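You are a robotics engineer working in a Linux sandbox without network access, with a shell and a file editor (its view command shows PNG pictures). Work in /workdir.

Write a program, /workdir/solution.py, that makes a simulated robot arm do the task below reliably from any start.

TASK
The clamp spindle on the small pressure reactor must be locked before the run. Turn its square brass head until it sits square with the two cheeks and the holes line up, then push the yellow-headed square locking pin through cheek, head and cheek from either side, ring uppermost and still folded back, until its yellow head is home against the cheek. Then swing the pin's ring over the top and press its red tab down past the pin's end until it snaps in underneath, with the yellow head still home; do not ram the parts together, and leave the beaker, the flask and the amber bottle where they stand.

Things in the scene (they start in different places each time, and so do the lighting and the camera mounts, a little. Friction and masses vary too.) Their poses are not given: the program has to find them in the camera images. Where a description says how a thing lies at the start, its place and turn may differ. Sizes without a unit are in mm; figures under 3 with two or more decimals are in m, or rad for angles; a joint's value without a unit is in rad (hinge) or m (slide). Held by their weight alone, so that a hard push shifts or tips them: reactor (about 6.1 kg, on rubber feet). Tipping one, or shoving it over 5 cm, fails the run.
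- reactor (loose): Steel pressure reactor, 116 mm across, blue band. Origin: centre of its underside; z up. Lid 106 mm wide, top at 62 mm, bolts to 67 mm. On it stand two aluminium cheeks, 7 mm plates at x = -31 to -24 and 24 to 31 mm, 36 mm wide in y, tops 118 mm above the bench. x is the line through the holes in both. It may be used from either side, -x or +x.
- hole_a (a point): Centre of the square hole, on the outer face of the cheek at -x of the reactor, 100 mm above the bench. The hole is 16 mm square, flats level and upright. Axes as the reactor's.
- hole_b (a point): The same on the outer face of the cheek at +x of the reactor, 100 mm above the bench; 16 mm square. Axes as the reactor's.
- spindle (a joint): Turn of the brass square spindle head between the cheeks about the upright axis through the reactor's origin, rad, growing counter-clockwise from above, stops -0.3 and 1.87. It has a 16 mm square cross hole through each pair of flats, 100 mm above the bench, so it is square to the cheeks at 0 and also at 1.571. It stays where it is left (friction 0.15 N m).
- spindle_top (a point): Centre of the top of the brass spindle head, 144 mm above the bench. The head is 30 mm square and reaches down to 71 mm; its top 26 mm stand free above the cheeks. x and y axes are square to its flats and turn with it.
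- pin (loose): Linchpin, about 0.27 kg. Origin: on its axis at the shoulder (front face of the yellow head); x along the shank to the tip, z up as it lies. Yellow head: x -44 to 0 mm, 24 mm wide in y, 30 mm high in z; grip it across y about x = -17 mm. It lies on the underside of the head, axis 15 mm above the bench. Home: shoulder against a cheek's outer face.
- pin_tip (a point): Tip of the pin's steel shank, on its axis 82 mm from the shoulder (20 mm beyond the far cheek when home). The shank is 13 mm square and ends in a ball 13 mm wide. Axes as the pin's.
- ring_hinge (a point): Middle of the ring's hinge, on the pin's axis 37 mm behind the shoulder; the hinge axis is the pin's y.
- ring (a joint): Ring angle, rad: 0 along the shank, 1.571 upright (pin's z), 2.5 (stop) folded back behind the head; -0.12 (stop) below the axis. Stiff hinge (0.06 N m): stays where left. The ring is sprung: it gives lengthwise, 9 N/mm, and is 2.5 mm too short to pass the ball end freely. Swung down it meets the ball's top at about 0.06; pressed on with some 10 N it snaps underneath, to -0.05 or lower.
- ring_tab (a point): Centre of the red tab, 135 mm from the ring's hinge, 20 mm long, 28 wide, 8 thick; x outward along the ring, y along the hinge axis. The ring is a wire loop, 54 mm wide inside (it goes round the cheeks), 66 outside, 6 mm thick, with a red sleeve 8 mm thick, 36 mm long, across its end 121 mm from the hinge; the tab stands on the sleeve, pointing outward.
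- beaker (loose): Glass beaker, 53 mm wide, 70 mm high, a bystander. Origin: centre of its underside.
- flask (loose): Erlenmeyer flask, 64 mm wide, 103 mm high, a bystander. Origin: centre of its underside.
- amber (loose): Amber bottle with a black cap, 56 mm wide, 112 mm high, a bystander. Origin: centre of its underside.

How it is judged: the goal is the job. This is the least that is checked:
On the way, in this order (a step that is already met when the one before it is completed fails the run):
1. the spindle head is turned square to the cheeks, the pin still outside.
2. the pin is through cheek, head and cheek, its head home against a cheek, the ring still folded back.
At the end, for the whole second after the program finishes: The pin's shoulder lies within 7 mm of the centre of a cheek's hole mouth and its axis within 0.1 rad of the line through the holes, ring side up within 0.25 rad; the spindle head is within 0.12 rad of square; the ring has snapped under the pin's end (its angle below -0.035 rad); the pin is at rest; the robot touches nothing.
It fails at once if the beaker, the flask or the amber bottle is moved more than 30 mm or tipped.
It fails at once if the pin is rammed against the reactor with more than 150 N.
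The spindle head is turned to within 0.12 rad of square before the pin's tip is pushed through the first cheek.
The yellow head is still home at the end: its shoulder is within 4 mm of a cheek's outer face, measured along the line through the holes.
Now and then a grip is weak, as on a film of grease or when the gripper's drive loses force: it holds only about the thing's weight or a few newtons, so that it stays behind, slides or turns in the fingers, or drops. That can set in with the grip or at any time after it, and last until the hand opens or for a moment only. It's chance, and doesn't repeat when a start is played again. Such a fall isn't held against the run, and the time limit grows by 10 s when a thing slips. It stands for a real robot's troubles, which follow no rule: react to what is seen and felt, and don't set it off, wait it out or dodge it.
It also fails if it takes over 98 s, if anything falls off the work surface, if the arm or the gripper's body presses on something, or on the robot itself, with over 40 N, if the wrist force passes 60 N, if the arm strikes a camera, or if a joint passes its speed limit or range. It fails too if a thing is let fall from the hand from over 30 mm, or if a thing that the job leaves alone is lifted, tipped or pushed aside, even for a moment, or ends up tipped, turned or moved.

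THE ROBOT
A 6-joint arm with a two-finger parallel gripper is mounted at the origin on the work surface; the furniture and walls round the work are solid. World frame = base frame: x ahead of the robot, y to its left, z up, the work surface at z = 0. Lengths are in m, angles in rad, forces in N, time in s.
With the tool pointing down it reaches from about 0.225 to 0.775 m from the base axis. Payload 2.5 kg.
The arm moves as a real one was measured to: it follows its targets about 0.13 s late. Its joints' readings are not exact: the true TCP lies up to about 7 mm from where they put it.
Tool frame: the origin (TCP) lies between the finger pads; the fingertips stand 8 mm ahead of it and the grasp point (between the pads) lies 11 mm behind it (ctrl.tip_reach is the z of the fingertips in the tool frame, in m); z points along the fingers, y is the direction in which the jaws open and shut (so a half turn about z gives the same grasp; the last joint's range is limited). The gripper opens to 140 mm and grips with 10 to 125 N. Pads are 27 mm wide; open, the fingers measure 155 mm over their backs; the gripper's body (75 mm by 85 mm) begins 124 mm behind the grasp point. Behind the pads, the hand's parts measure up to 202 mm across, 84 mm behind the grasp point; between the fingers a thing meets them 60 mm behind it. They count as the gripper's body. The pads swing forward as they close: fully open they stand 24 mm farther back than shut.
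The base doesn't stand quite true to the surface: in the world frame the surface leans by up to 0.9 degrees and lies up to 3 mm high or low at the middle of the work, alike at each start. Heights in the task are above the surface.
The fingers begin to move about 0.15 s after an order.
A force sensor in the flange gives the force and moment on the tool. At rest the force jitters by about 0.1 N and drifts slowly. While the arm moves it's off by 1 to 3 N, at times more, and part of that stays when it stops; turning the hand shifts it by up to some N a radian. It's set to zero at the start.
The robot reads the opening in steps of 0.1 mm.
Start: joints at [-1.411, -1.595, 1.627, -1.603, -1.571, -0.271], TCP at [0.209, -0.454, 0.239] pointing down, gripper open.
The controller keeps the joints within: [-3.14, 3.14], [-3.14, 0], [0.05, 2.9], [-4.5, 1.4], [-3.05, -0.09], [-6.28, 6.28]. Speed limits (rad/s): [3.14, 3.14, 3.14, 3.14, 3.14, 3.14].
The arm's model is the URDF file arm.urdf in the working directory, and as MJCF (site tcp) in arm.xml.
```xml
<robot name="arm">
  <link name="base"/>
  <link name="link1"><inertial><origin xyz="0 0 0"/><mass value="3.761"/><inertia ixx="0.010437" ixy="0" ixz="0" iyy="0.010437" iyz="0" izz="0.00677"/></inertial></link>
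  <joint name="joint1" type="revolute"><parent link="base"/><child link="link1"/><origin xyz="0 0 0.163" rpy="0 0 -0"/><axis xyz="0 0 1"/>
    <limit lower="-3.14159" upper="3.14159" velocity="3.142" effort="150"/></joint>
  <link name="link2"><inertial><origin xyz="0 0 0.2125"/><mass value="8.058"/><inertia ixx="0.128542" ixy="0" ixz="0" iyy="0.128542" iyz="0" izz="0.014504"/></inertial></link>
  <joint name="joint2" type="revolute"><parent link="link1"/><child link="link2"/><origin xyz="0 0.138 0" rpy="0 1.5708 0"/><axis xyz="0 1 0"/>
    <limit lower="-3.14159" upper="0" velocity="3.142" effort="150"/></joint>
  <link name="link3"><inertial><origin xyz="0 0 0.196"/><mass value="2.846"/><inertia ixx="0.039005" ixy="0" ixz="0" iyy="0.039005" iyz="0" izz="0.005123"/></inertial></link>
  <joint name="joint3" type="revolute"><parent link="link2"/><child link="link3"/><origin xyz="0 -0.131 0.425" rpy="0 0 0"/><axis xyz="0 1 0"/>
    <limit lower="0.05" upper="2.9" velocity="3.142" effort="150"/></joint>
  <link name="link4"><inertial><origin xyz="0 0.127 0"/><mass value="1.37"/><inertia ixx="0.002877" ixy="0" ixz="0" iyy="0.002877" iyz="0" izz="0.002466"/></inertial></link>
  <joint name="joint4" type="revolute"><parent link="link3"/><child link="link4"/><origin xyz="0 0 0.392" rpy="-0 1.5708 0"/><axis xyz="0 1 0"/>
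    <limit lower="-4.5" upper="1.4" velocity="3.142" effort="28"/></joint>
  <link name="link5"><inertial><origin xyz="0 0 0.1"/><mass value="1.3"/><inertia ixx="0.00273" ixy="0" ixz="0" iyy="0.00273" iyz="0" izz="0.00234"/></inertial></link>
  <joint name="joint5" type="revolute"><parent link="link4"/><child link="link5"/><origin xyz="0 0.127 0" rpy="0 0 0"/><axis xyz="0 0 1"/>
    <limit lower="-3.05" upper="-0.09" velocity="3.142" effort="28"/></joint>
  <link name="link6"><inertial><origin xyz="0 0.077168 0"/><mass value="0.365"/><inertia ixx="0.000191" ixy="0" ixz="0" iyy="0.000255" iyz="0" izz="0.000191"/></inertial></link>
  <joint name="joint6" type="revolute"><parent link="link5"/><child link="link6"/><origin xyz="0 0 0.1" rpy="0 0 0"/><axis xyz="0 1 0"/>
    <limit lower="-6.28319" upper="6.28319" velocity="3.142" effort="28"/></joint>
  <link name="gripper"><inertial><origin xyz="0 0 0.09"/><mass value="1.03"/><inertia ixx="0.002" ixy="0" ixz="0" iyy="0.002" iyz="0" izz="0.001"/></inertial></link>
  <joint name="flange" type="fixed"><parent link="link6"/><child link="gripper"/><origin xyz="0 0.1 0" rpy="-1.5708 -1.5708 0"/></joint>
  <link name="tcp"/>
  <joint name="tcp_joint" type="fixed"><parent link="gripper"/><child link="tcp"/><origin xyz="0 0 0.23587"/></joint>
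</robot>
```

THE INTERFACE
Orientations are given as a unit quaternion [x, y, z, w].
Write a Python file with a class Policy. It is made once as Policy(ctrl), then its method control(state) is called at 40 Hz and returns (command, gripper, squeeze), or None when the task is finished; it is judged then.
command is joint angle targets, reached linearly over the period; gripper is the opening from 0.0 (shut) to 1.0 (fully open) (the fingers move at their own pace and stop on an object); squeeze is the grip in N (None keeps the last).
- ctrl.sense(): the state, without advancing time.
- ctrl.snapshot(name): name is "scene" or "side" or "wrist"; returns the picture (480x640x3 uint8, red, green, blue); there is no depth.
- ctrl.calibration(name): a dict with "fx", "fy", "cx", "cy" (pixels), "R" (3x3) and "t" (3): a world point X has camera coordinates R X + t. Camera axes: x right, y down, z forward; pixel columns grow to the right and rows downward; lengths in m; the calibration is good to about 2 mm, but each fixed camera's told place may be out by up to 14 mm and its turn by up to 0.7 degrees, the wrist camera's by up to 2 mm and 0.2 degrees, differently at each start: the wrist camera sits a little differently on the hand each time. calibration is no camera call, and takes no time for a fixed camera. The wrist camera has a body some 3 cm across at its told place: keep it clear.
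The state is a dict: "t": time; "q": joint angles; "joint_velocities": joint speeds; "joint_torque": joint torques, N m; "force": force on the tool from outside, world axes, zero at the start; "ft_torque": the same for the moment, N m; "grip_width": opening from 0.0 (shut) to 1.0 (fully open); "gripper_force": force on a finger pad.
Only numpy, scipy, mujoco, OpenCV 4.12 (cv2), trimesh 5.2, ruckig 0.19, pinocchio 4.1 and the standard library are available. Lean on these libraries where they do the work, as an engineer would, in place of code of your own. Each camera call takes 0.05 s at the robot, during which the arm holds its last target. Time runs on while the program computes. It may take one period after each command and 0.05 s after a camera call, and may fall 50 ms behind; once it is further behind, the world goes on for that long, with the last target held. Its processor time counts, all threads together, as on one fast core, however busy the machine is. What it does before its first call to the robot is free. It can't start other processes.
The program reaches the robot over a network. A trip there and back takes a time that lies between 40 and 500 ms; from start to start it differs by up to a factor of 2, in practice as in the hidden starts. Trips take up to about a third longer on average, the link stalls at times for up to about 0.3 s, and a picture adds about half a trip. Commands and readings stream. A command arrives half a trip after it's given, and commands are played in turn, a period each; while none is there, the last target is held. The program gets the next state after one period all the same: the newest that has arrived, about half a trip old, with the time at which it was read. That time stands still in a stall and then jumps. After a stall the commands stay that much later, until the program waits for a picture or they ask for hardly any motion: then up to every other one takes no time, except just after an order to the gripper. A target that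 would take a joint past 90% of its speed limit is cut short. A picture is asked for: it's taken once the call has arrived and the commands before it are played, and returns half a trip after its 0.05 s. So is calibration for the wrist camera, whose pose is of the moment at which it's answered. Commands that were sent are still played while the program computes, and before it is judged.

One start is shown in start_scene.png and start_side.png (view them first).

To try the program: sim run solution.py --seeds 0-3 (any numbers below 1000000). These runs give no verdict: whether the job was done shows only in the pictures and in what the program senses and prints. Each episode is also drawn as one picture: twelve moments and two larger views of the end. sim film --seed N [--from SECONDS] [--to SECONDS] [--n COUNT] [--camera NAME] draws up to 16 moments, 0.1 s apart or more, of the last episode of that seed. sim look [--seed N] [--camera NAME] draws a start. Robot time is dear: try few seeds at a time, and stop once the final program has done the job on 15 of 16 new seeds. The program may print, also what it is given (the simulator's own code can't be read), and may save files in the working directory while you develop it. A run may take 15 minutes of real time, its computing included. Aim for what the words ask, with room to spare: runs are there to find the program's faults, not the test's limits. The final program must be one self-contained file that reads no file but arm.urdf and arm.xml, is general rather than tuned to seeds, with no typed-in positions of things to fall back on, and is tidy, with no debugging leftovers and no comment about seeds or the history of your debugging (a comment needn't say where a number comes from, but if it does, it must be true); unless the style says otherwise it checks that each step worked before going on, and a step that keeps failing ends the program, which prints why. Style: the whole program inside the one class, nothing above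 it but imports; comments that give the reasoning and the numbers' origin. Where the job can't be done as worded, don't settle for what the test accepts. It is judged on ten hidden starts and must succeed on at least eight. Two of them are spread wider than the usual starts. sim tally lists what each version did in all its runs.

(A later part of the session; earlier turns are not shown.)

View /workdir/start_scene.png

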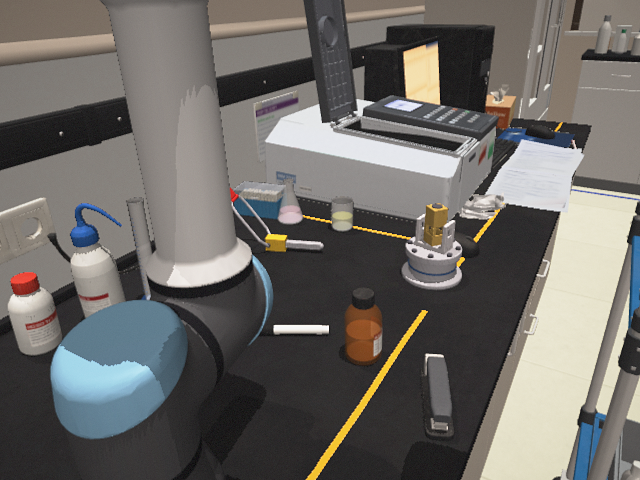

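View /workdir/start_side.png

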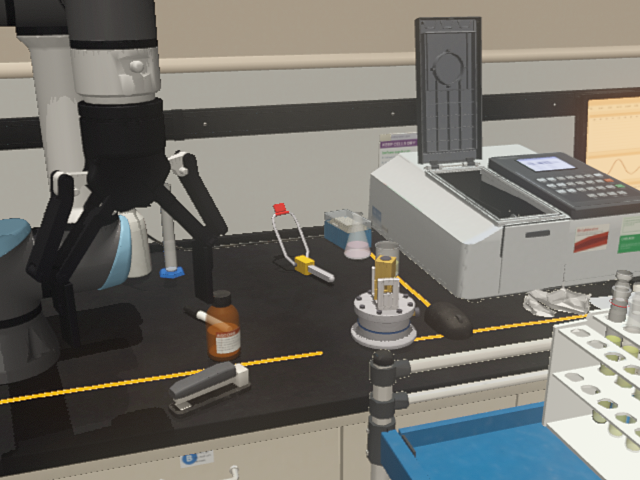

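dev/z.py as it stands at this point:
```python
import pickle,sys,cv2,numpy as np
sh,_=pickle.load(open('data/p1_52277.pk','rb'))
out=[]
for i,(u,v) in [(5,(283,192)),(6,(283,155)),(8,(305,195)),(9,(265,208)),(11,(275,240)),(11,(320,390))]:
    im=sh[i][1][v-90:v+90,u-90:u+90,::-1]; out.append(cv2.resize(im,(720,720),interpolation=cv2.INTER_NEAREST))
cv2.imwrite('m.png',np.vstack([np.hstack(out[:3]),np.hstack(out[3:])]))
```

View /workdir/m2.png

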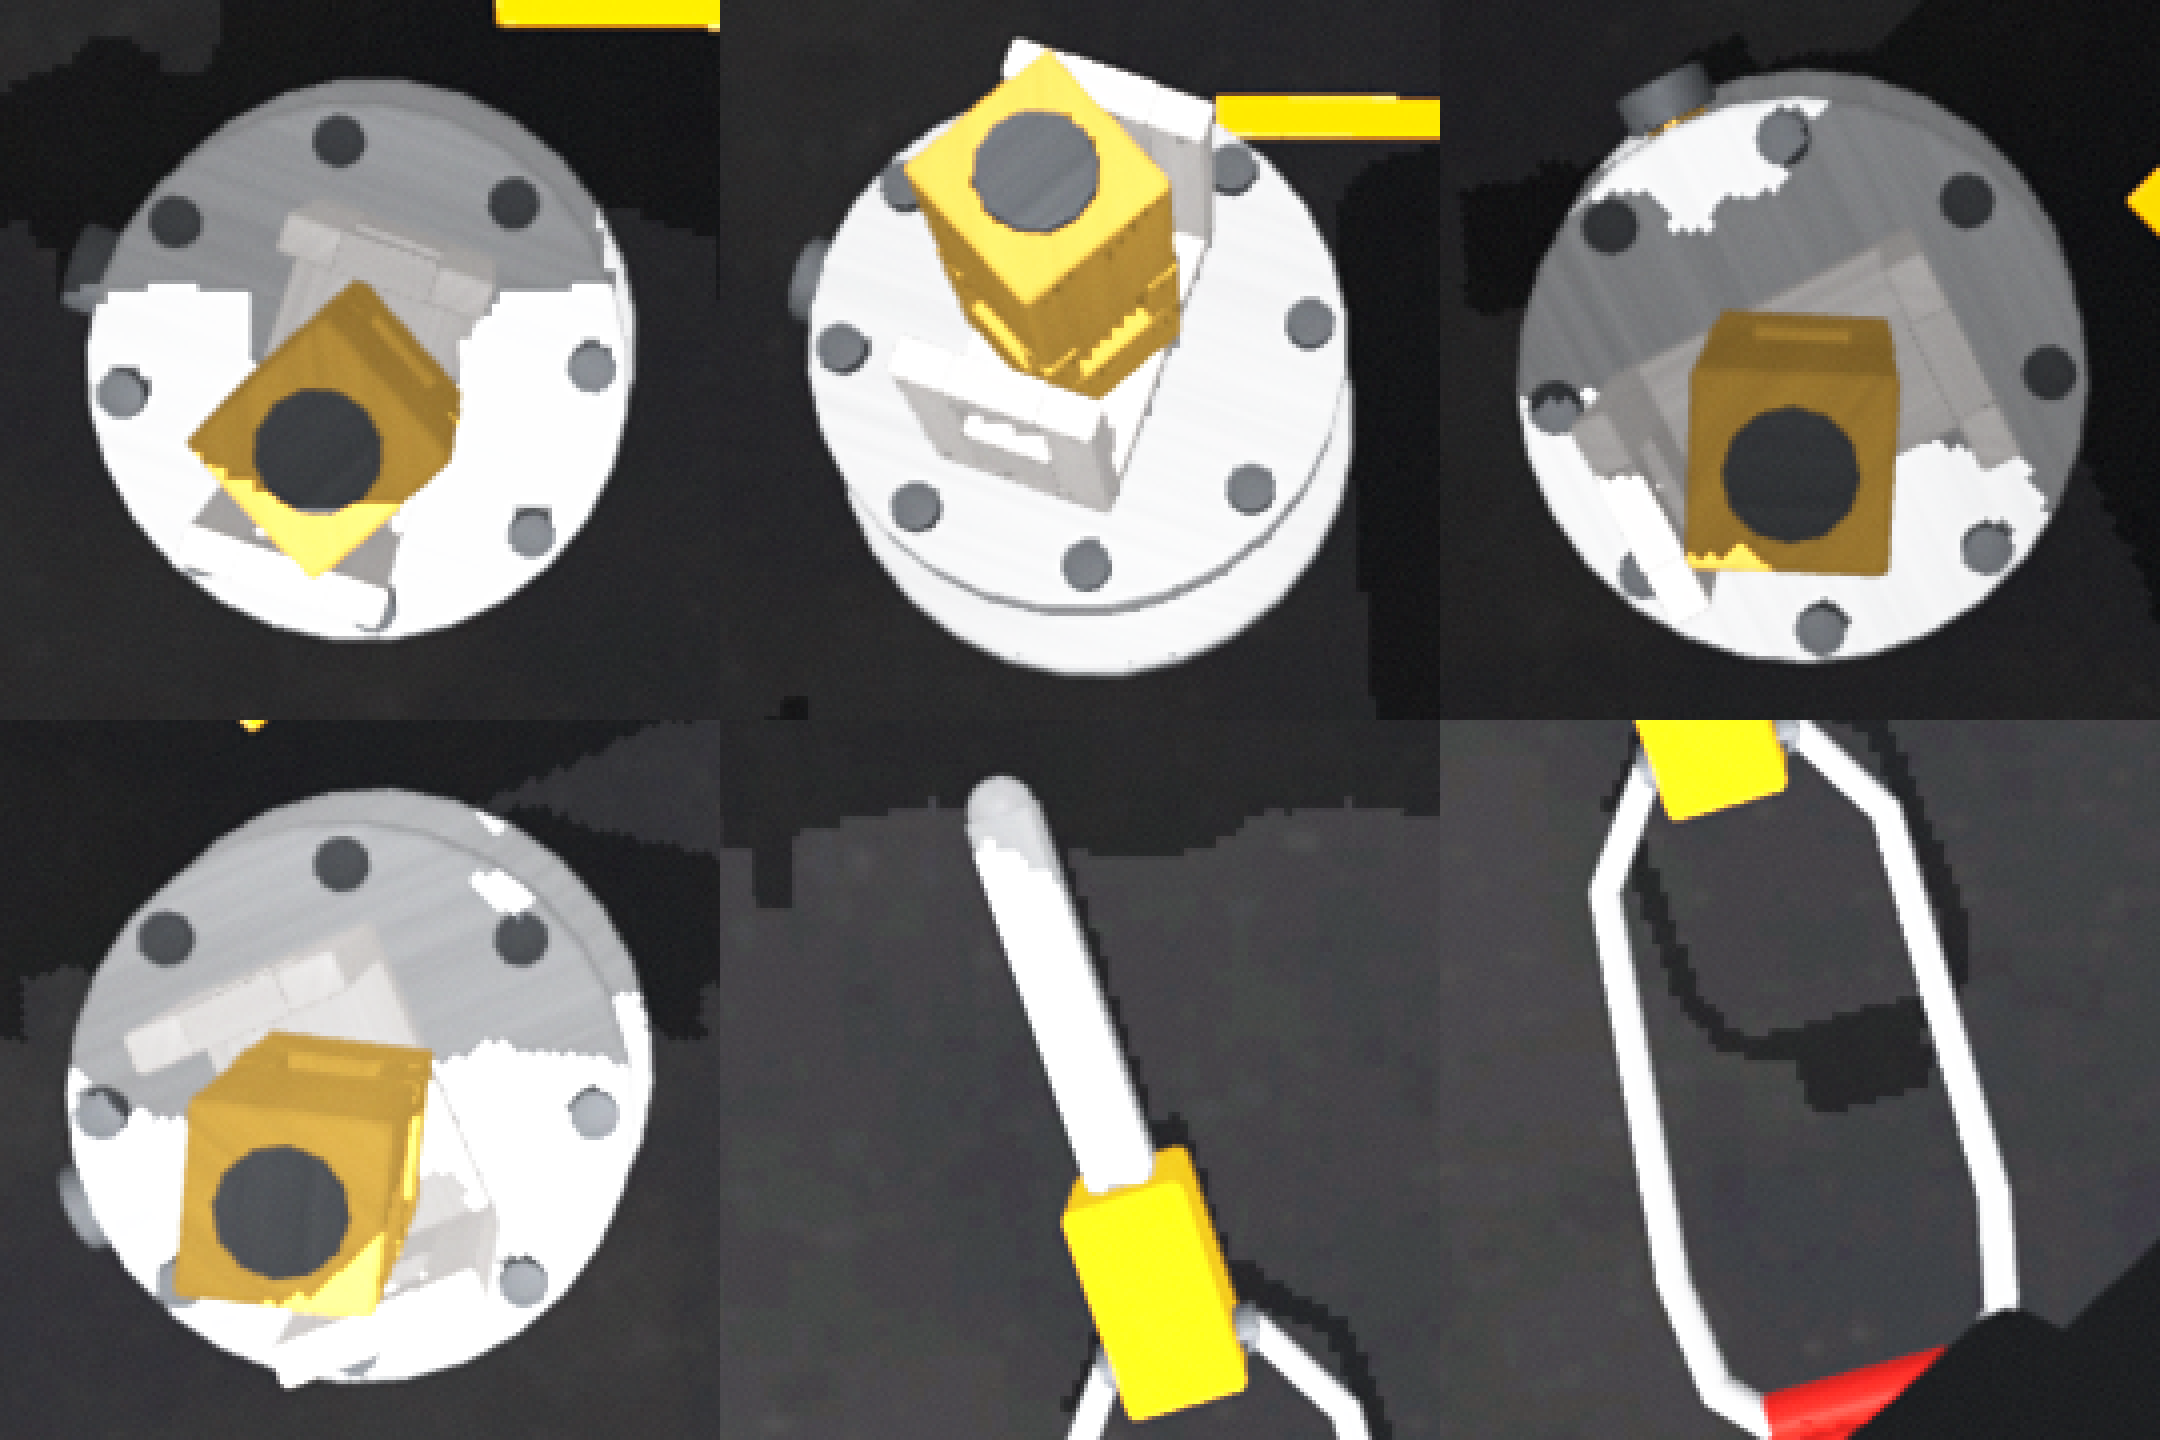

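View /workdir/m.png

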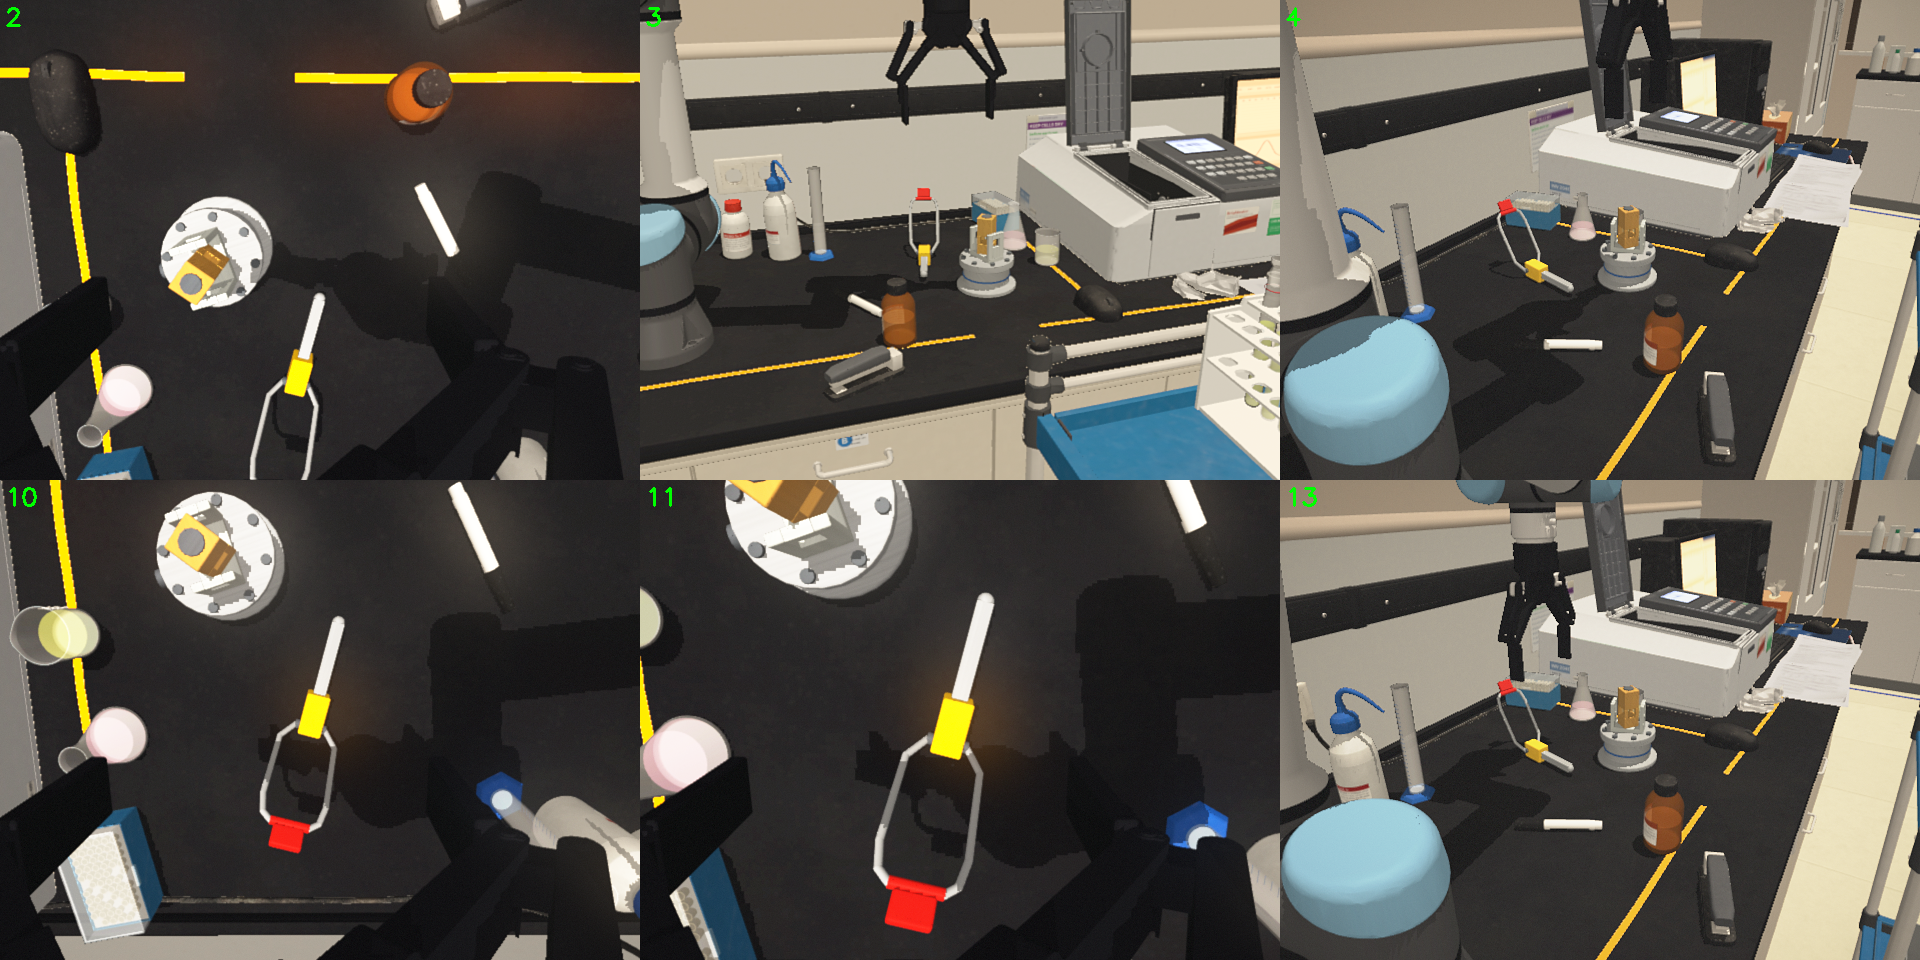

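```bash
cd /workdir; cat > dev/v.py <<'E'
import numpy as np, cv2, pickle, time
from scipy.spatial.transform import Rotation as Rot
from scipy.optimize import least_squares
from scipy.ndimage import map_coordinates
np.set_printoptions(precision=4,suppress=True,linewidth=160)
DARK,METAL,YELLOW,RED=np.vstack([np.zeros(3),np.eye(3)])
def view(im,c):
    r,g,b=cv2.split(im.astype(np.float32))
    F=cv2.merge([np.minimum(g,b),np.maximum(np.minimum(r,g)-b,0),np.maximum(r-1.5*g,0)])
    return dict(im=im,F=F,R=np.array(c['R']),t=np.array(c['t']),f=np.array([c['fx'],c['fy']]),c=np.array([c['cx'],c['cy']]))
def proj(v,X):
    Y=X@v['R'].T+v['t']; return Y[...,:2]/Y[...,2:]*v['f']+v['c']
def box(x,y,z): return np.array([[a,b,c] for a in x for b in y for c in z],float)/1e3
def cyl(r,z,x=0,y=0,n=24):
    a=np.arange(n)*2*np.pi/n
    return np.array([[x+r*np.cos(t),y+r*np.sin(t),h] for h in z for t in a])/1e3
def ball(r,c):
    i=np.arange(150)+.5; z=1-i/75; a=i*2.399963
    return (np.c_[np.sqrt(1-z*z)*np.cos(a),np.sqrt(1-z*z)*np.sin(a),z]*r*1.01+c)/1e3
def rot(x): return (Rot.from_rotvec([x[4],x[5],0])*Rot.from_euler('z',x[3])).as_matrix()
def reactor(x):
    R=rot(x); S=R@Rot.from_euler('z',x[6]).as_matrix(); d=x[7:]*1e3
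    P=[(cyl(d[0],(0,8),n=48),METAL,0,R),(cyl(d[1],(50,62),n=48),METAL,1,R)]
    for k in range(8):
        a=np.pi/8+k*np.pi/4+x[13]; P.append((cyl(d[3],(62,67),d[2]*np.cos(a),d[2]*np.sin(a),16),DARK,2,R))
    P+=[(box((-31,-24),(-18,18),(62,118)),METAL,3,R),(box((24,31),(-18,18),(62,118)),METAL,3,R),(box((-15,15),(-15,15),(71,144)),YELLOW,3,S),(cyl(d[4],(144,d[5])),DARK,4,R)]
    return [(V@M.T+x[:3],c,l) for V,c,l,M in P]
def edges(v,parts,reach):
    C=-v['R'].T@v['t']; lab=np.zeros((480,640),np.uint8); H={}
    for k in sorted(range(len(parts)),key=lambda k:(parts[k][2],-np.linalg.norm(parts[k][0].mean(0)-C))):
        uv=proj(v,parts[k][0]); h=cv2.convexHull(uv.astype(np.float32),returnPoints=False)[:,0]; H[k]=h,uv
        cv2.fillConvexPoly(lab,np.round(uv[h]*16).astype(np.int32),k+1,shift=4)
    col=np.array([DARK]+[p[1] for p in parts]); off=np.cumsum([0]+[len(p[0]) for p in parts]); out=[]
    for k,(h,uv) in H.items():
        i,j=h,np.roll(h,-1); d=uv[j]-uv[i]; L=np.linalg.norm(d,axis=1); cs=np.r_[0,np.cumsum(L)]
        s=np.arange(1,cs[-1],2.); e=np.searchsorted(cs,s)-1; a=(s-cs[e])/L[e]
        p=uv[i[e]]+a[:,None]*d[e]; n=np.c_[d[e,1],-d[e,0]]/L[e,None]
        out.append(np.c_[i[e]+off[k],j[e]+off[k],a,p,n,np.full(len(e),k+1)])
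    o=np.vstack(out); o=o[((o[:,3:5]>4)&(o[:,3:5]<(635,475))).all(1)]
    at=lambda q:lab[np.rint(q[:,1]).astype(int),np.rint(q[:,0]).astype(int)]
    p,n=o[:,3:5],o[:,5:7]; w=col[o[:,7].astype(int)]-col[at(p+2*n)]
    ok=(at(p-1.5*n)==o[:,7])&w.any(1); o,w=o[ok],w[ok]; p,n=o[:,3:5],o[:,5:7]
    s=np.arange(-reach-1,reach+1.1,.5); q=(p[:,None]+s[:,None]*n[:,None]).astype(np.float32)
    prof=(cv2.remap(v['F'],q[...,0],q[...,1],cv2.INTER_LINEAR,borderMode=cv2.BORDER_REPLICATE)*w[:,None]).sum(2)
    g=prof[:,:-4]-prof[:,4:]; s=s[2:-2]
    m=np.clip((g*np.exp(-.5*(s/reach)**2)).argmax(1),1,len(s)-2); r=np.arange(len(m))
    a,b,c=g[r,m-1],g[r,m],g[r,m+1]; ok=(b>20)&(b>=a)&(b>=c)&(2*b>a+c)
    sh=s[m]+.25*(a-c)/np.minimum(a-2*b+c,-1e-6)
    return o[ok],(p+sh[:,None]*n)[ok],np.sign(w[ok,0]+2*w[ok,1]+4*w[ok,2]),len(ok)
def fit(views,model,x0,sig,reaches=(8,5,3,2),extra=None):
    x0=np.r_[x0,0.]; sig=np.r_[sig,.3]; fr=np.flatnonzero(sig); z=np.zeros(len(fr))
    def X(z):
        x=x0.copy(); x[fr]+=z*sig[fr]; return x
    for reach in reaches:
        E=[edges(v,model(X(z)[:-1]),reach) for v in views]
        def res(z):
            x=X(z); V=np.vstack([p[0] for p in model(x[:-1])]); r=[]
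            for v,(o,m,sg,_) in zip(views,E):
                uv=proj(v,V); p=uv[o[:,0].astype(int)]*(1-o[:,2:3])+uv[o[:,1].astype(int)]*o[:,2:3]
                r.append(((p-m)*o[:,5:7]).sum(1)+sg*x[-1])
            return np.r_[np.concatenate(r),z*.5]
        sol=least_squares(res,z,loss='cauchy',f_scale=reach/4,max_nfev=8); z=sol.x
    r=sol.fun[:-len(z)]
    return X(z),(np.abs(r)<1).sum()/sum(e[3] for e in E),np.median(np.abs(r)),E
def draw(v,e,S=4,h=100):
    o,m=e[:2]; c=np.clip(o[:,3:5].mean(0).astype(int),h,(640-h,480-h))-h
    im=cv2.resize(v['im'][c[1]:c[1]+2*h,c[0]:c[0]+2*h,::-1],None,fx=S,fy=S,interpolation=cv2.INTER_NEAREST)
    for p in o[:,3:5]: cv2.circle(im,tuple(((p-c+.5)*S).astype(int).tolist()),1,(255,0,255),-1)
    return im
def mont(ims,n=3):
    while len(ims)%n: ims.append(ims[0]*0)
    cv2.imwrite('m.png',np.vstack([np.hstack(ims[i:i+n]) for i in range(0,len(ims),n)]))
if __name__=='__main__':
    sh,_=pickle.load(open('data/p1_52277.pk','rb')); print(sh[2][2])
    V=[view(*sh[i][1:3]) for i in (2,5,6,7,8,9)]
    x=np.r_[.5228,-.0606,0,np.radians(90-18),0,0,.55,.058,.053,.045,.0045,.0115,.1443,0]
    sig=np.r_[.01,.01,.01,.3,.02,.02,.3,np.zeros(7)]
    x,q,m,E=fit(V[1:3],reactor,x,sig,(12,8,5,3,2)); print(x,q,m)
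    sig[7:]=[.002]*6+[.02]
    x,q,m,E=fit(V,reactor,x[:-1],sig); print(x*1e3,q,m)
    mont([draw(v,e,3) for v,e in zip(V,E)])
    sig[7:]=0
    for v in V:
        y,q,m,_=fit([v],reactor,x[:-1],sig); print((y-x)[:7]*1e3,y[-1],q,m)
E
python dev/v.py
```

View /workdir/m.png

```text
{'fx': 479.8479754044216, 'fy': 479.8479754044216, 'cx': 319.70209964279536, 'cy': 237.71264682687516, 'R': array([[-1.    ,  0.0001,  0.0007],
       [ 0.0003,  0.9732,  0.23  ],
       [-0.0007,  0.23  , -0.9732]]), 't': array([ 0.4784, -0.0517,  0.5493])}
[ 0.5313 -0.051  -0.0005  1.2358  0.0098 -0.0034  1.0416  0.058   0.053   0.045   0.0045  0.0115  0.1443  0.      0.0919] 0.6211240310077519 0.3087928950119567
[ 531.4091  -50.996     0.2792 1241.4659   10.6647   -2.6245 1049.6709   58.4504   53.2667   45.7282    4.5364    9.5587  145.7097   -8.3857 -220.8383] 0.5869059488202061 0.31042219236067914
[ 0.356   0.2298 -0.1641  2.515   1.154  -0.6566 -0.4591] -0.10642582945338346 0.8634146341463415 0.17688083434419044
[-0.3768 -0.1548  0.1227  1.3582 -0.7653  0.0963  8.7238] -0.28464510052787134 0.8455445544554455 0.17650216763055765
[-0.0086  0.2139 -1.2073  0.243   4.0574  0.742  -7.6615] -0.300942347864196 0.77882797731569 0.22574118091552697
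[-0.0049  0.1269  0.2399 -0.085   1.8804  0.6022  2.0094] -0.37250071210380115 0.8195329087048833 0.18638743453998666
[-2.2469 -0.7958  0.0809  1.063   0.0043  1.4033 -0.9575] -0.3591252907064995 0.841726618705036 0.1634099872704104
[  1.2397  -0.7234   0.4534   1.3045  -1.8728  -0.2934 -12.0931] -0.2906444853552627 0.8223443223443223 0.19723026172020183
```

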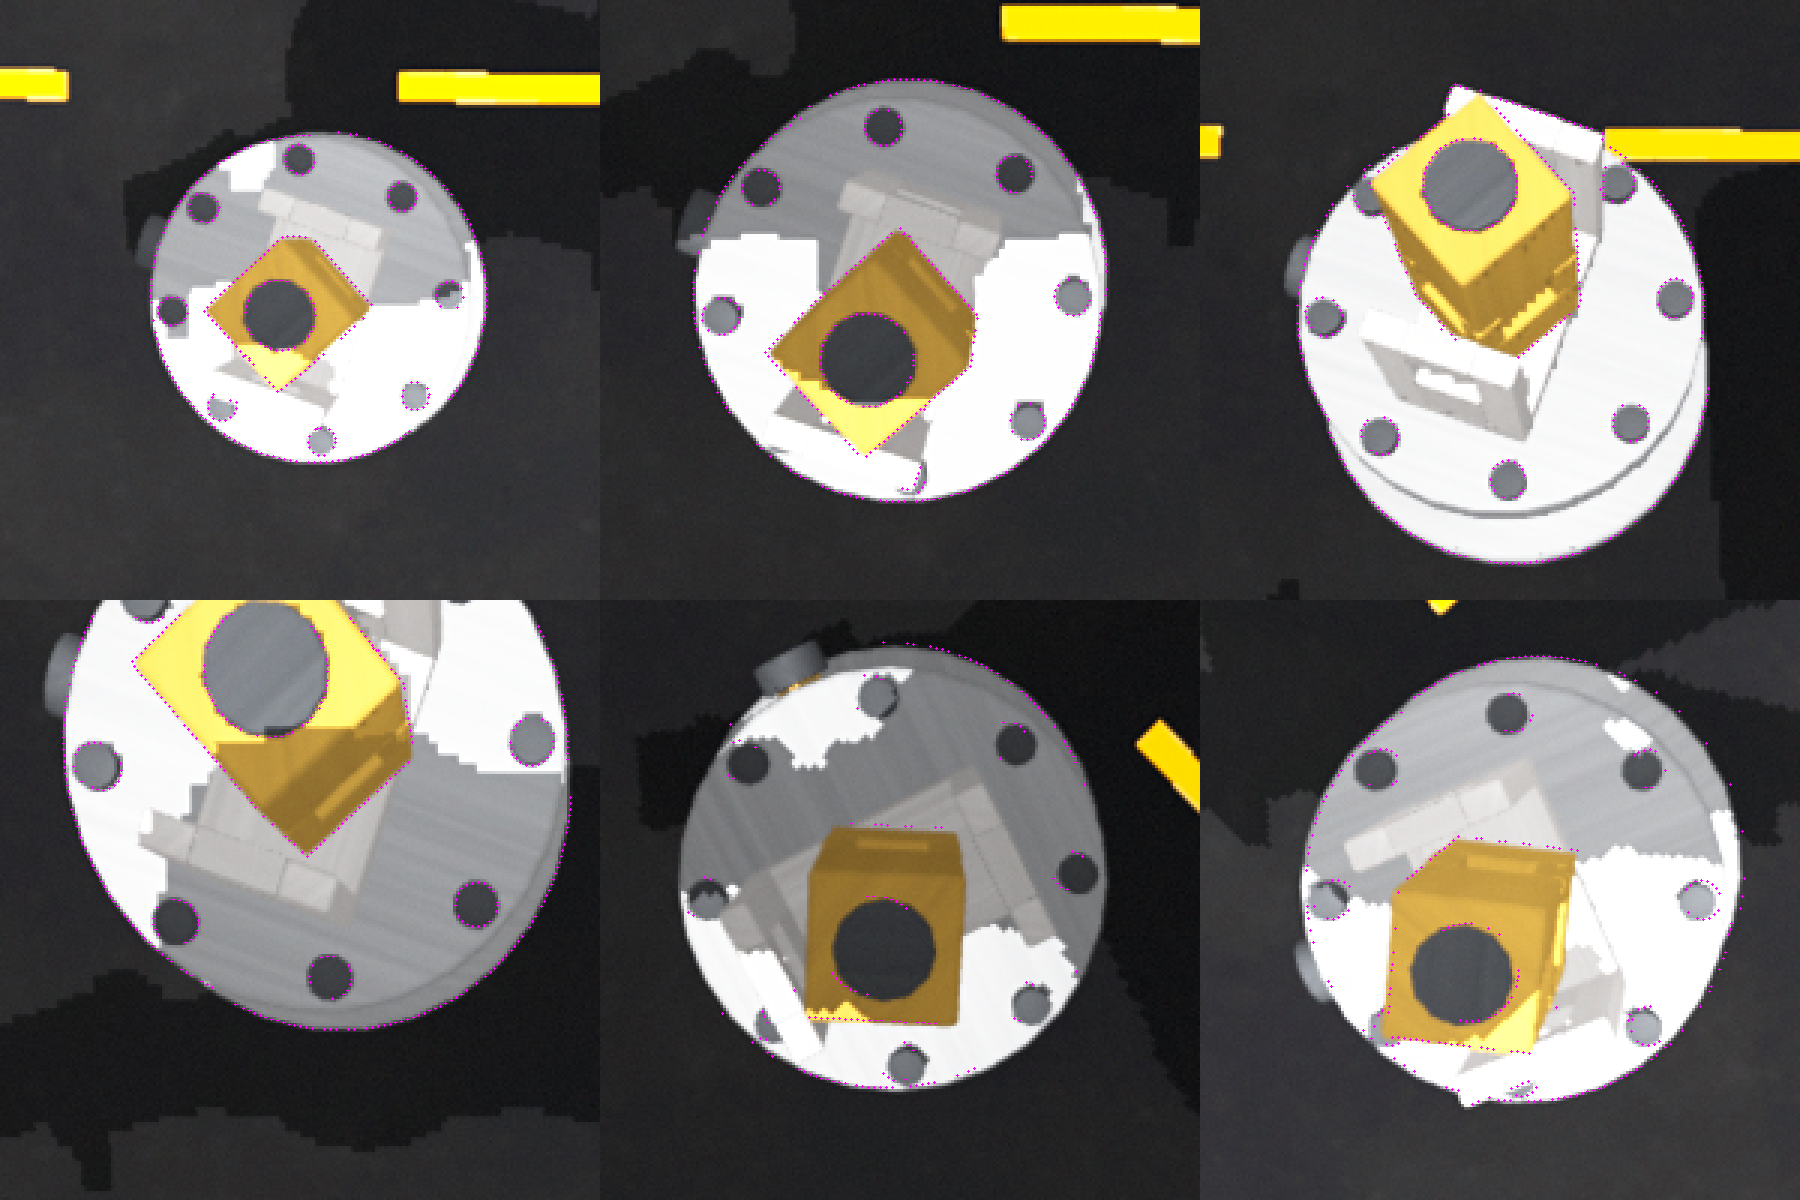

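```bash
cd /workdir; cat > dev/v2.py <<'E'
import sys; sys.path.insert(0,'dev')
from v import *
import v as vv
def rod(a,b,r):
    s=ball(r,0)[::3]; return np.vstack([s+np.array(a)/1e3,s+np.array(b)/1e3])
def pin(x):
    R=rot(x); G=Rot.from_euler('y',-x[6]).as_matrix(); d=x[7:]*1e3; h=np.array([-.037,0,0])
    P=[(box((-44,0),(-12,12),(-15,15)),YELLOW),(box((0,d[0]),(-6.5,6.5),(-6.5,6.5)),METAL),(ball(6.5,(75.5,0,0)),METAL)]
    Q=[(box((125,145),(-14,14),(-4,4)),RED),(cyl(4,(-18,18),121)[:,[0,2,1]],RED)]
    for s in (-1,1):
        W=[(0,s*d[1],0),(d[2],s*30,0),(d[3],s*30,0),(121,s*d[4],0)]
        Q+=[(rod(a,b,3),METAL) for a,b in zip(W,W[1:])]
    return [(V@R.T+x[:3],c,0) for V,c in P+[(V@G.T+h,c) for V,c in Q]]
def bundle(V,models,xs,sigs,csig,reaches=(5,3,2,2)):
    # per-run mount correction, focal scale and radial distortion
    x0=np.r_[np.concatenate(xs),np.zeros(9)]; sig=np.r_[np.concatenate(sigs),csig,.3]; fr=np.flatnonzero(sig); z=np.zeros(len(fr)); o_=np.cumsum([0]+[len(x) for x in xs])
    def X(z):
        x=x0.copy(); x[fr]+=z*sig[fr]; return x
    def adj(v,c):
        w=dict(v); D=Rot.from_rotvec(c[3:6]).as_matrix(); w['R']=D@v['R']; w['t']=D@v['t']+c[:3]; w['f']=v['f']*(1+c[6]); w['k']=c[7]; return w
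    def pr(v,X):
        Y=X@v['R'].T+v['t']; u=Y[...,:2]/Y[...,2:]; return u*(1+v.get('k',0)*np.minimum((u*u).sum(-1,keepdims=True),1))*v['f']+v['c']
    vv.proj=pr
    model=lambda x:sum([m(x[a:b]) for m,a,b in zip(models,o_,o_[1:])],[])
    for reach in reaches:
        x=X(z); E=[edges(adj(v,x[-9:]),model(x),reach) for v in V]
        def res(z):
            x=X(z); W=np.vstack([p[0] for p in model(x)]); r=[]
            for v,(o,m,sg,_) in zip(V,E):
                uv=pr(adj(v,x[-9:]),W); p=uv[o[:,0].astype(int)]*(1-o[:,2:3])+uv[o[:,1].astype(int)]*o[:,2:3]
                r.append(((p-m)*o[:,5:7]).sum(1)+sg*x[-1])
            return np.r_[np.concatenate(r),z*.5]
        sol=least_squares(res,z,loss='cauchy',f_scale=reach/4,max_nfev=12); z=sol.x
    x=X(z); print('med',np.median(np.abs(sol.fun)))
    return [x[a:b] for a,b in zip(o_,o_[1:])],x[-9:],E,[adj(v,x[-9:]) for v in V]
def bp(v,uv,z):
    C=-v['R'].T@v['t']; d=v['R'].T@np.r_[(np.array(uv)-v['c'])/v['f'],1]; return C+d*(z-C[2])/d[2]
if __name__=='__main__':
    sh,_=pickle.load(open('data/p1_52277.pk','rb'))
    V=[view(*sh[i][1:3]) for i in (2,5,6,7,8,9,10,11)]
    xr=np.r_[.5314,-.051,0,1.2415,0.01,-.0026,1.05,.058,.053,.0455,.0045,.0095,.145,0]
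    a=bp(V[-1],(287,258),.03); b=bp(V[-1],(256,173),.015); print(a,b)
    xp=np.r_[a[:2],.015,np.arctan2(*(b-a)[1::-1]),0,0,2.5,.0755,.015,.022,.102,.018]
    sp=np.r_[.01,.01,.01,.3,.02,.02,.2,np.zeros(5)]
    xp,q,m,E=fit(V[-2:],pin,xp,sp,(12,8,5,3,2)); print(xp,q,m); xp=xp[:-1]
    sp[7:]=.003
    sr=np.r_[.01,.01,.01,.3,.02,.02,.3,0,0,.002,.002,.002,.002,.02]
    for cs in ([.002]*3+[.003]*3+[0,0],[.002]*3+[.003]*3+[.01,.05]):
        xs,c,E,W=bundle(V,[reactor,pin],[xr,xp],[sr,sp],cs); print(xs[0]*1e3,xs[1]*1e3,c*1e3,sep='\n')
        for v in W[:6]:
            s=sr.copy(); s[7:]=0; y,q,m,_=fit([v],reactor,xs[0],s); print('r',(y[:-1]-xs[0])[:7]*1e3,y[-1],q,m)
        for v in [W[i] for i in (0,3,6,7)]:
            s=sp.copy(); s[7:]=0; y,q,m,_=fit([v],pin,xs[1],s); print('p',(y[:-1]-xs[1])[:7]*1e3,y[-1],q,m)
    mont([draw(W[i],edges(W[i],pin(xs[1]),2),3,160) for i in (6,7)],2)
E
python dev/v2.py
```

View /workdir/m.png

```text
[0.5237 0.2242 0.03  ] [0.5476 0.1605 0.015 ]
[ 0.526   0.2327  0.0183 -1.2648  0.0441  0.0212  2.5158  0.0755  0.015   0.022   0.102   0.018  -0.0442] 0.7311725452812202 0.29272282400281846
med 0.1918711369128942
[ 530.7372  -53.5985   -0.7493 1237.6398   10.4099    0.6322 1049.7087   58.       53.       45.7208    4.7061    9.7117  146.4352   -9.5407]
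[  526.1774   230.496     15.4208 -1272.739     23.8678    10.8064  2480.7083    75.3906    15.4381    23.7727   100.0725    25.0968]
[  0.829    2.4471  -0.6234  -0.3561  -1.9945  -5.8      0.       0.     -26.9142]
r [ -0.0072   0.075    0.5287   1.8823   0.9387  -0.2318 -15.0839] 0.051847974064841824 0.8567961165048543 0.15575199546809498
r [-0.1289 -0.1932  0.322   0.7609 -0.6602  0.5778 16.2692] -0.04440298347687289 0.8490196078431372 0.13999497726815388
r [  0.2546   0.1062  -0.3338  -0.3229   2.9121  -1.8779 -29.9668] -0.0007534015090234858 0.7833655705996132 0.21424389236452696
r [-0.0335  0.3431  0.2723 -0.7036  2.8483  0.1998  2.2547] -0.09792709579654967 0.84472049689441 0.16654733218865703
r [ 0.0106 -0.2455  0.3034 -0.0166 -2.4903  0.3321 -3.4468] -0.11690365443326846 0.8330341113105925 0.1311173382499173
r [ -0.1414   0.0148   0.5477   0.8603   0.1837  -0.8875 -26.4041] 0.0027072312402484757 0.8121546961325967 0.1816835422111574
p [  0.9738   4.2002  -7.553    5.2952   6.7492  -4.7424 -23.4197] 0.02001164013833355 0.8143939393939394 0.14525917472323588
p [  0.1038   1.0993  -1.4339   3.8474  15.9709   1.8206 -69.5245] -0.10676900486636458 0.746031746031746 0.13660015848637339
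p [-0.0534 -0.6167  2.1536 -0.9354 -9.9887  2.4323 23.9504] -0.09956553475437639 0.8038379530916845 0.2039346252144069
p [-0.2406 -1.0252  3.4402 -2.6631 -6.0208  1.7434 27.7388] -0.027633830974939856 0.7487352445193929 0.23631851672627516
med 0.2073472100985584
[ 530.75    -53.5398   -0.944  1240.205    10.3624    0.5229 1045.2684   58.       53.       45.6462    4.6484    9.6924  146.2618  -12.0623]
[  526.118    230.0879    16.6081 -1272.0947    32.8203    18.1601  2504.9908    75.2403    15.6738    23.6733    99.1807    24.9479]
[  0.9201   2.639   -2.0211   0.0977  -2.1297  -5.8006  -0.9182 -14.4195 -75.0276]
r [ -0.0104   0.0944   0.6179   2.5565   0.4897  -0.285  -10.3757] 0.036876940239156476 0.8405797101449275 0.15277040868774427
r [-0.0976 -0.1552  0.0626  1.1147 -0.6107  0.311  17.253 ] -0.1196783907401944 0.8333333333333334 0.1492010435334476
r [  0.235    0.0982  -0.3314  -0.0879   2.8562  -1.8058 -23.7863] -0.06305065583345243 0.7946257197696737 0.227872277871718
r [-0.0695  0.4604  0.7771 -0.7758  3.3124  0.4691 -1.8625] -0.16745929717417923 0.8128898128898129 0.17618519397449983
r [-0.0626 -0.1993  0.0182  0.036  -2.2757  0.5774 -2.8064] -0.17102226596003192 0.8267148014440433 0.15600657788988975
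r [ -0.0462   0.0003   0.2427   1.1153  -0.004   -1.3205 -21.4647] -0.06204821406853479 0.8165137614678899 0.18772209570082854
p [  1.0975   5.0605  -9.1623   7.8093  13.8451  -7.5611 -54.7355] 0.004263000176070757 0.835820895522388 0.13267551810796652
p [  0.2113   2.1396  -3.5012   4.9806  19.9204   1.1025 -77.4864] -0.07008482035591254 0.8087649402390438 0.16986025368079571
p [ 0.0171  0.0063  0.3485 -0.4154 -8.3708 -0.5664  5.1282] -0.09539098462109029 0.811965811965812 0.15507769244908592
p [-0.1453 -0.4479  1.4646 -0.3964  1.4031  2.7171 10.9477] -0.017333024365110136 0.7521079258010118 0.22088090223339174
```

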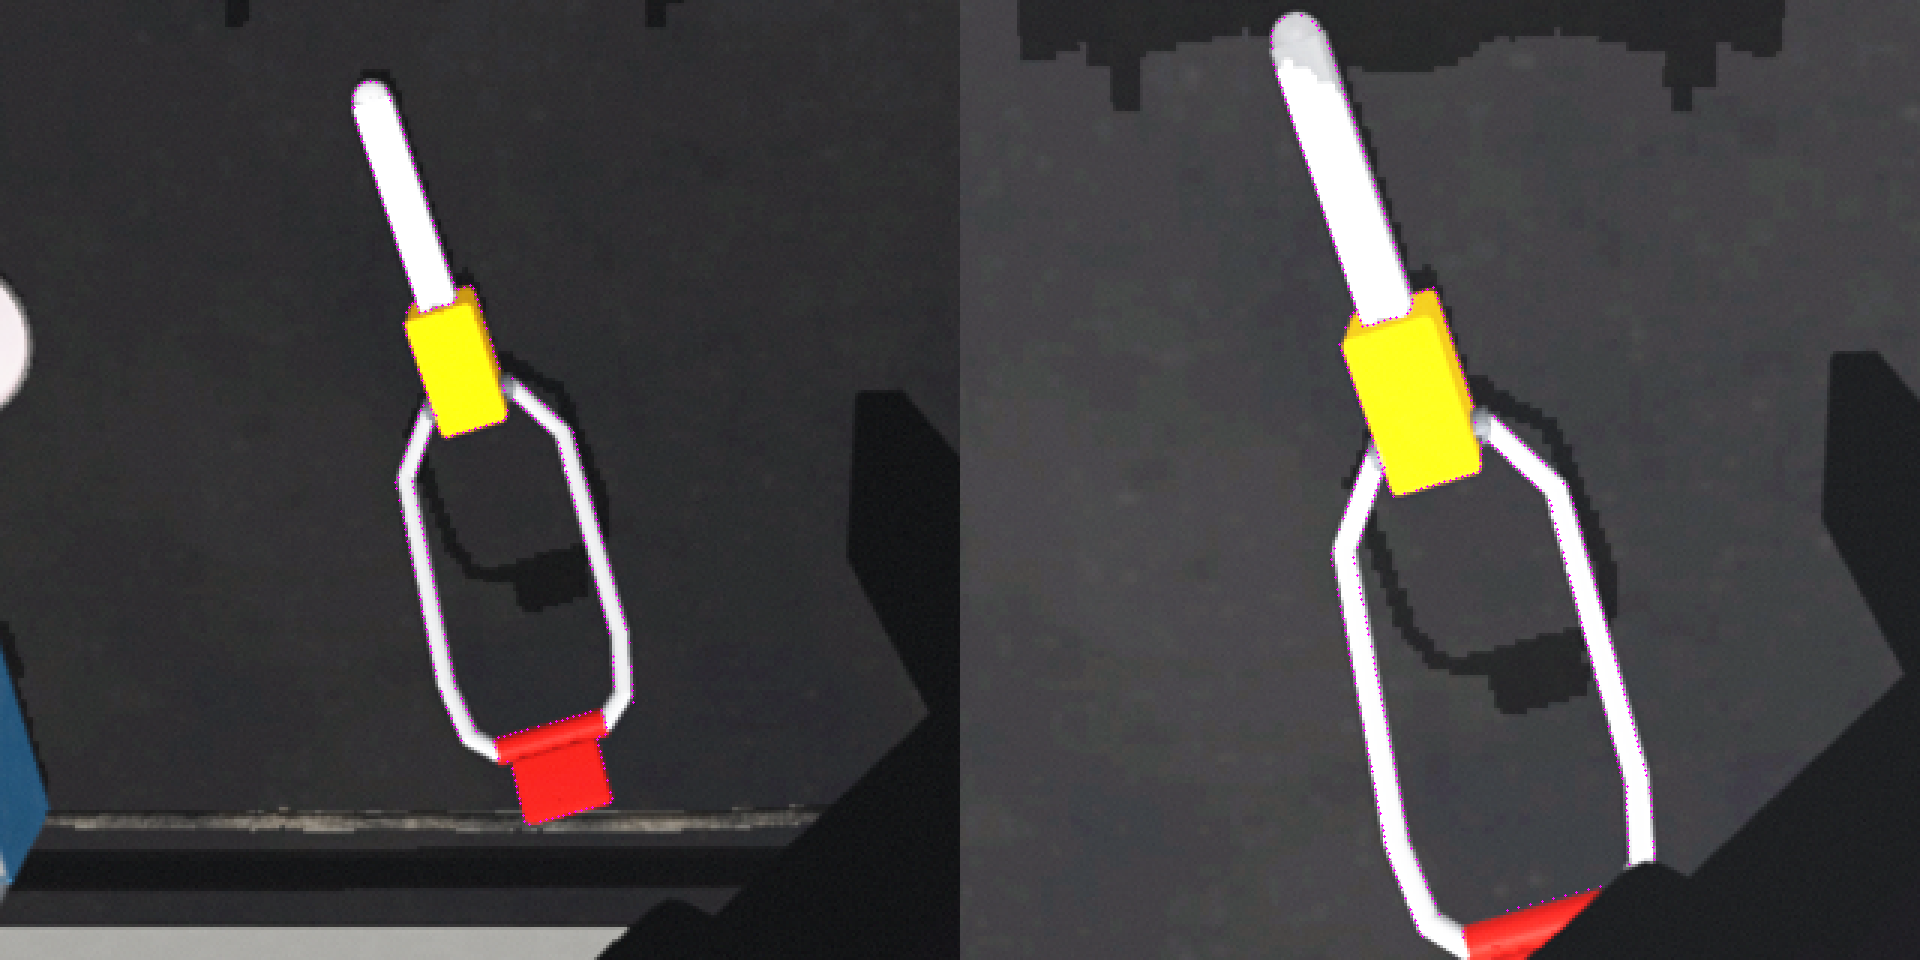

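```bash
cd /workdir; for s in 1 2 3 4 5 6 7; do sim look --seed $s --camera wrist >/dev/null; done; cat > dev/z.py <<'E'
import pickle,sys,cv2,numpy as np
for f in ('p1_52277','p1_46010'):
    sh,_=pickle.load(open(f'data/{f}.pk','rb')); print([{k:round(s[2][k],2) for k in ('fx','fy','cx','cy')} for s in sh[:3]])
out=[]
for i in (15,16,17,18):
    im=(255*(cv2.imread(f'pics/look_{i}.png')/255.)**.5).astype(np.uint8)
    out.append(np.hstack([cv2.resize(im[260:380,u:u+120],None,fx=4,fy=4,interpolation=cv2.INTER_NEAREST) for u in (20,410)]))
cv2.imwrite('m.png',np.vstack([np.hstack(out[:2]),np.hstack(out[2:])]))
E
python dev/z.py
```

View /workdir/m.png

```text
[{'fx': 679.23, 'fy': 679.23, 'cx': 315.76, 'cy': 240.34}, {'fx': 501.8, 'fy': 501.8, 'cx': 320.27, 'cy': 229.81}, {'fx': 479.85, 'fy': 479.85, 'cx': 319.7, 'cy': 237.71}]
[{'fx': 679.23, 'fy': 679.23, 'cx': 315.76, 'cy': 240.34}, {'fx': 501.8, 'fy': 501.8, 'cx': 320.27, 'cy': 229.81}, {'fx': 479.85, 'fy': 479.85, 'cx': 319.7, 'cy': 237.71}]
```

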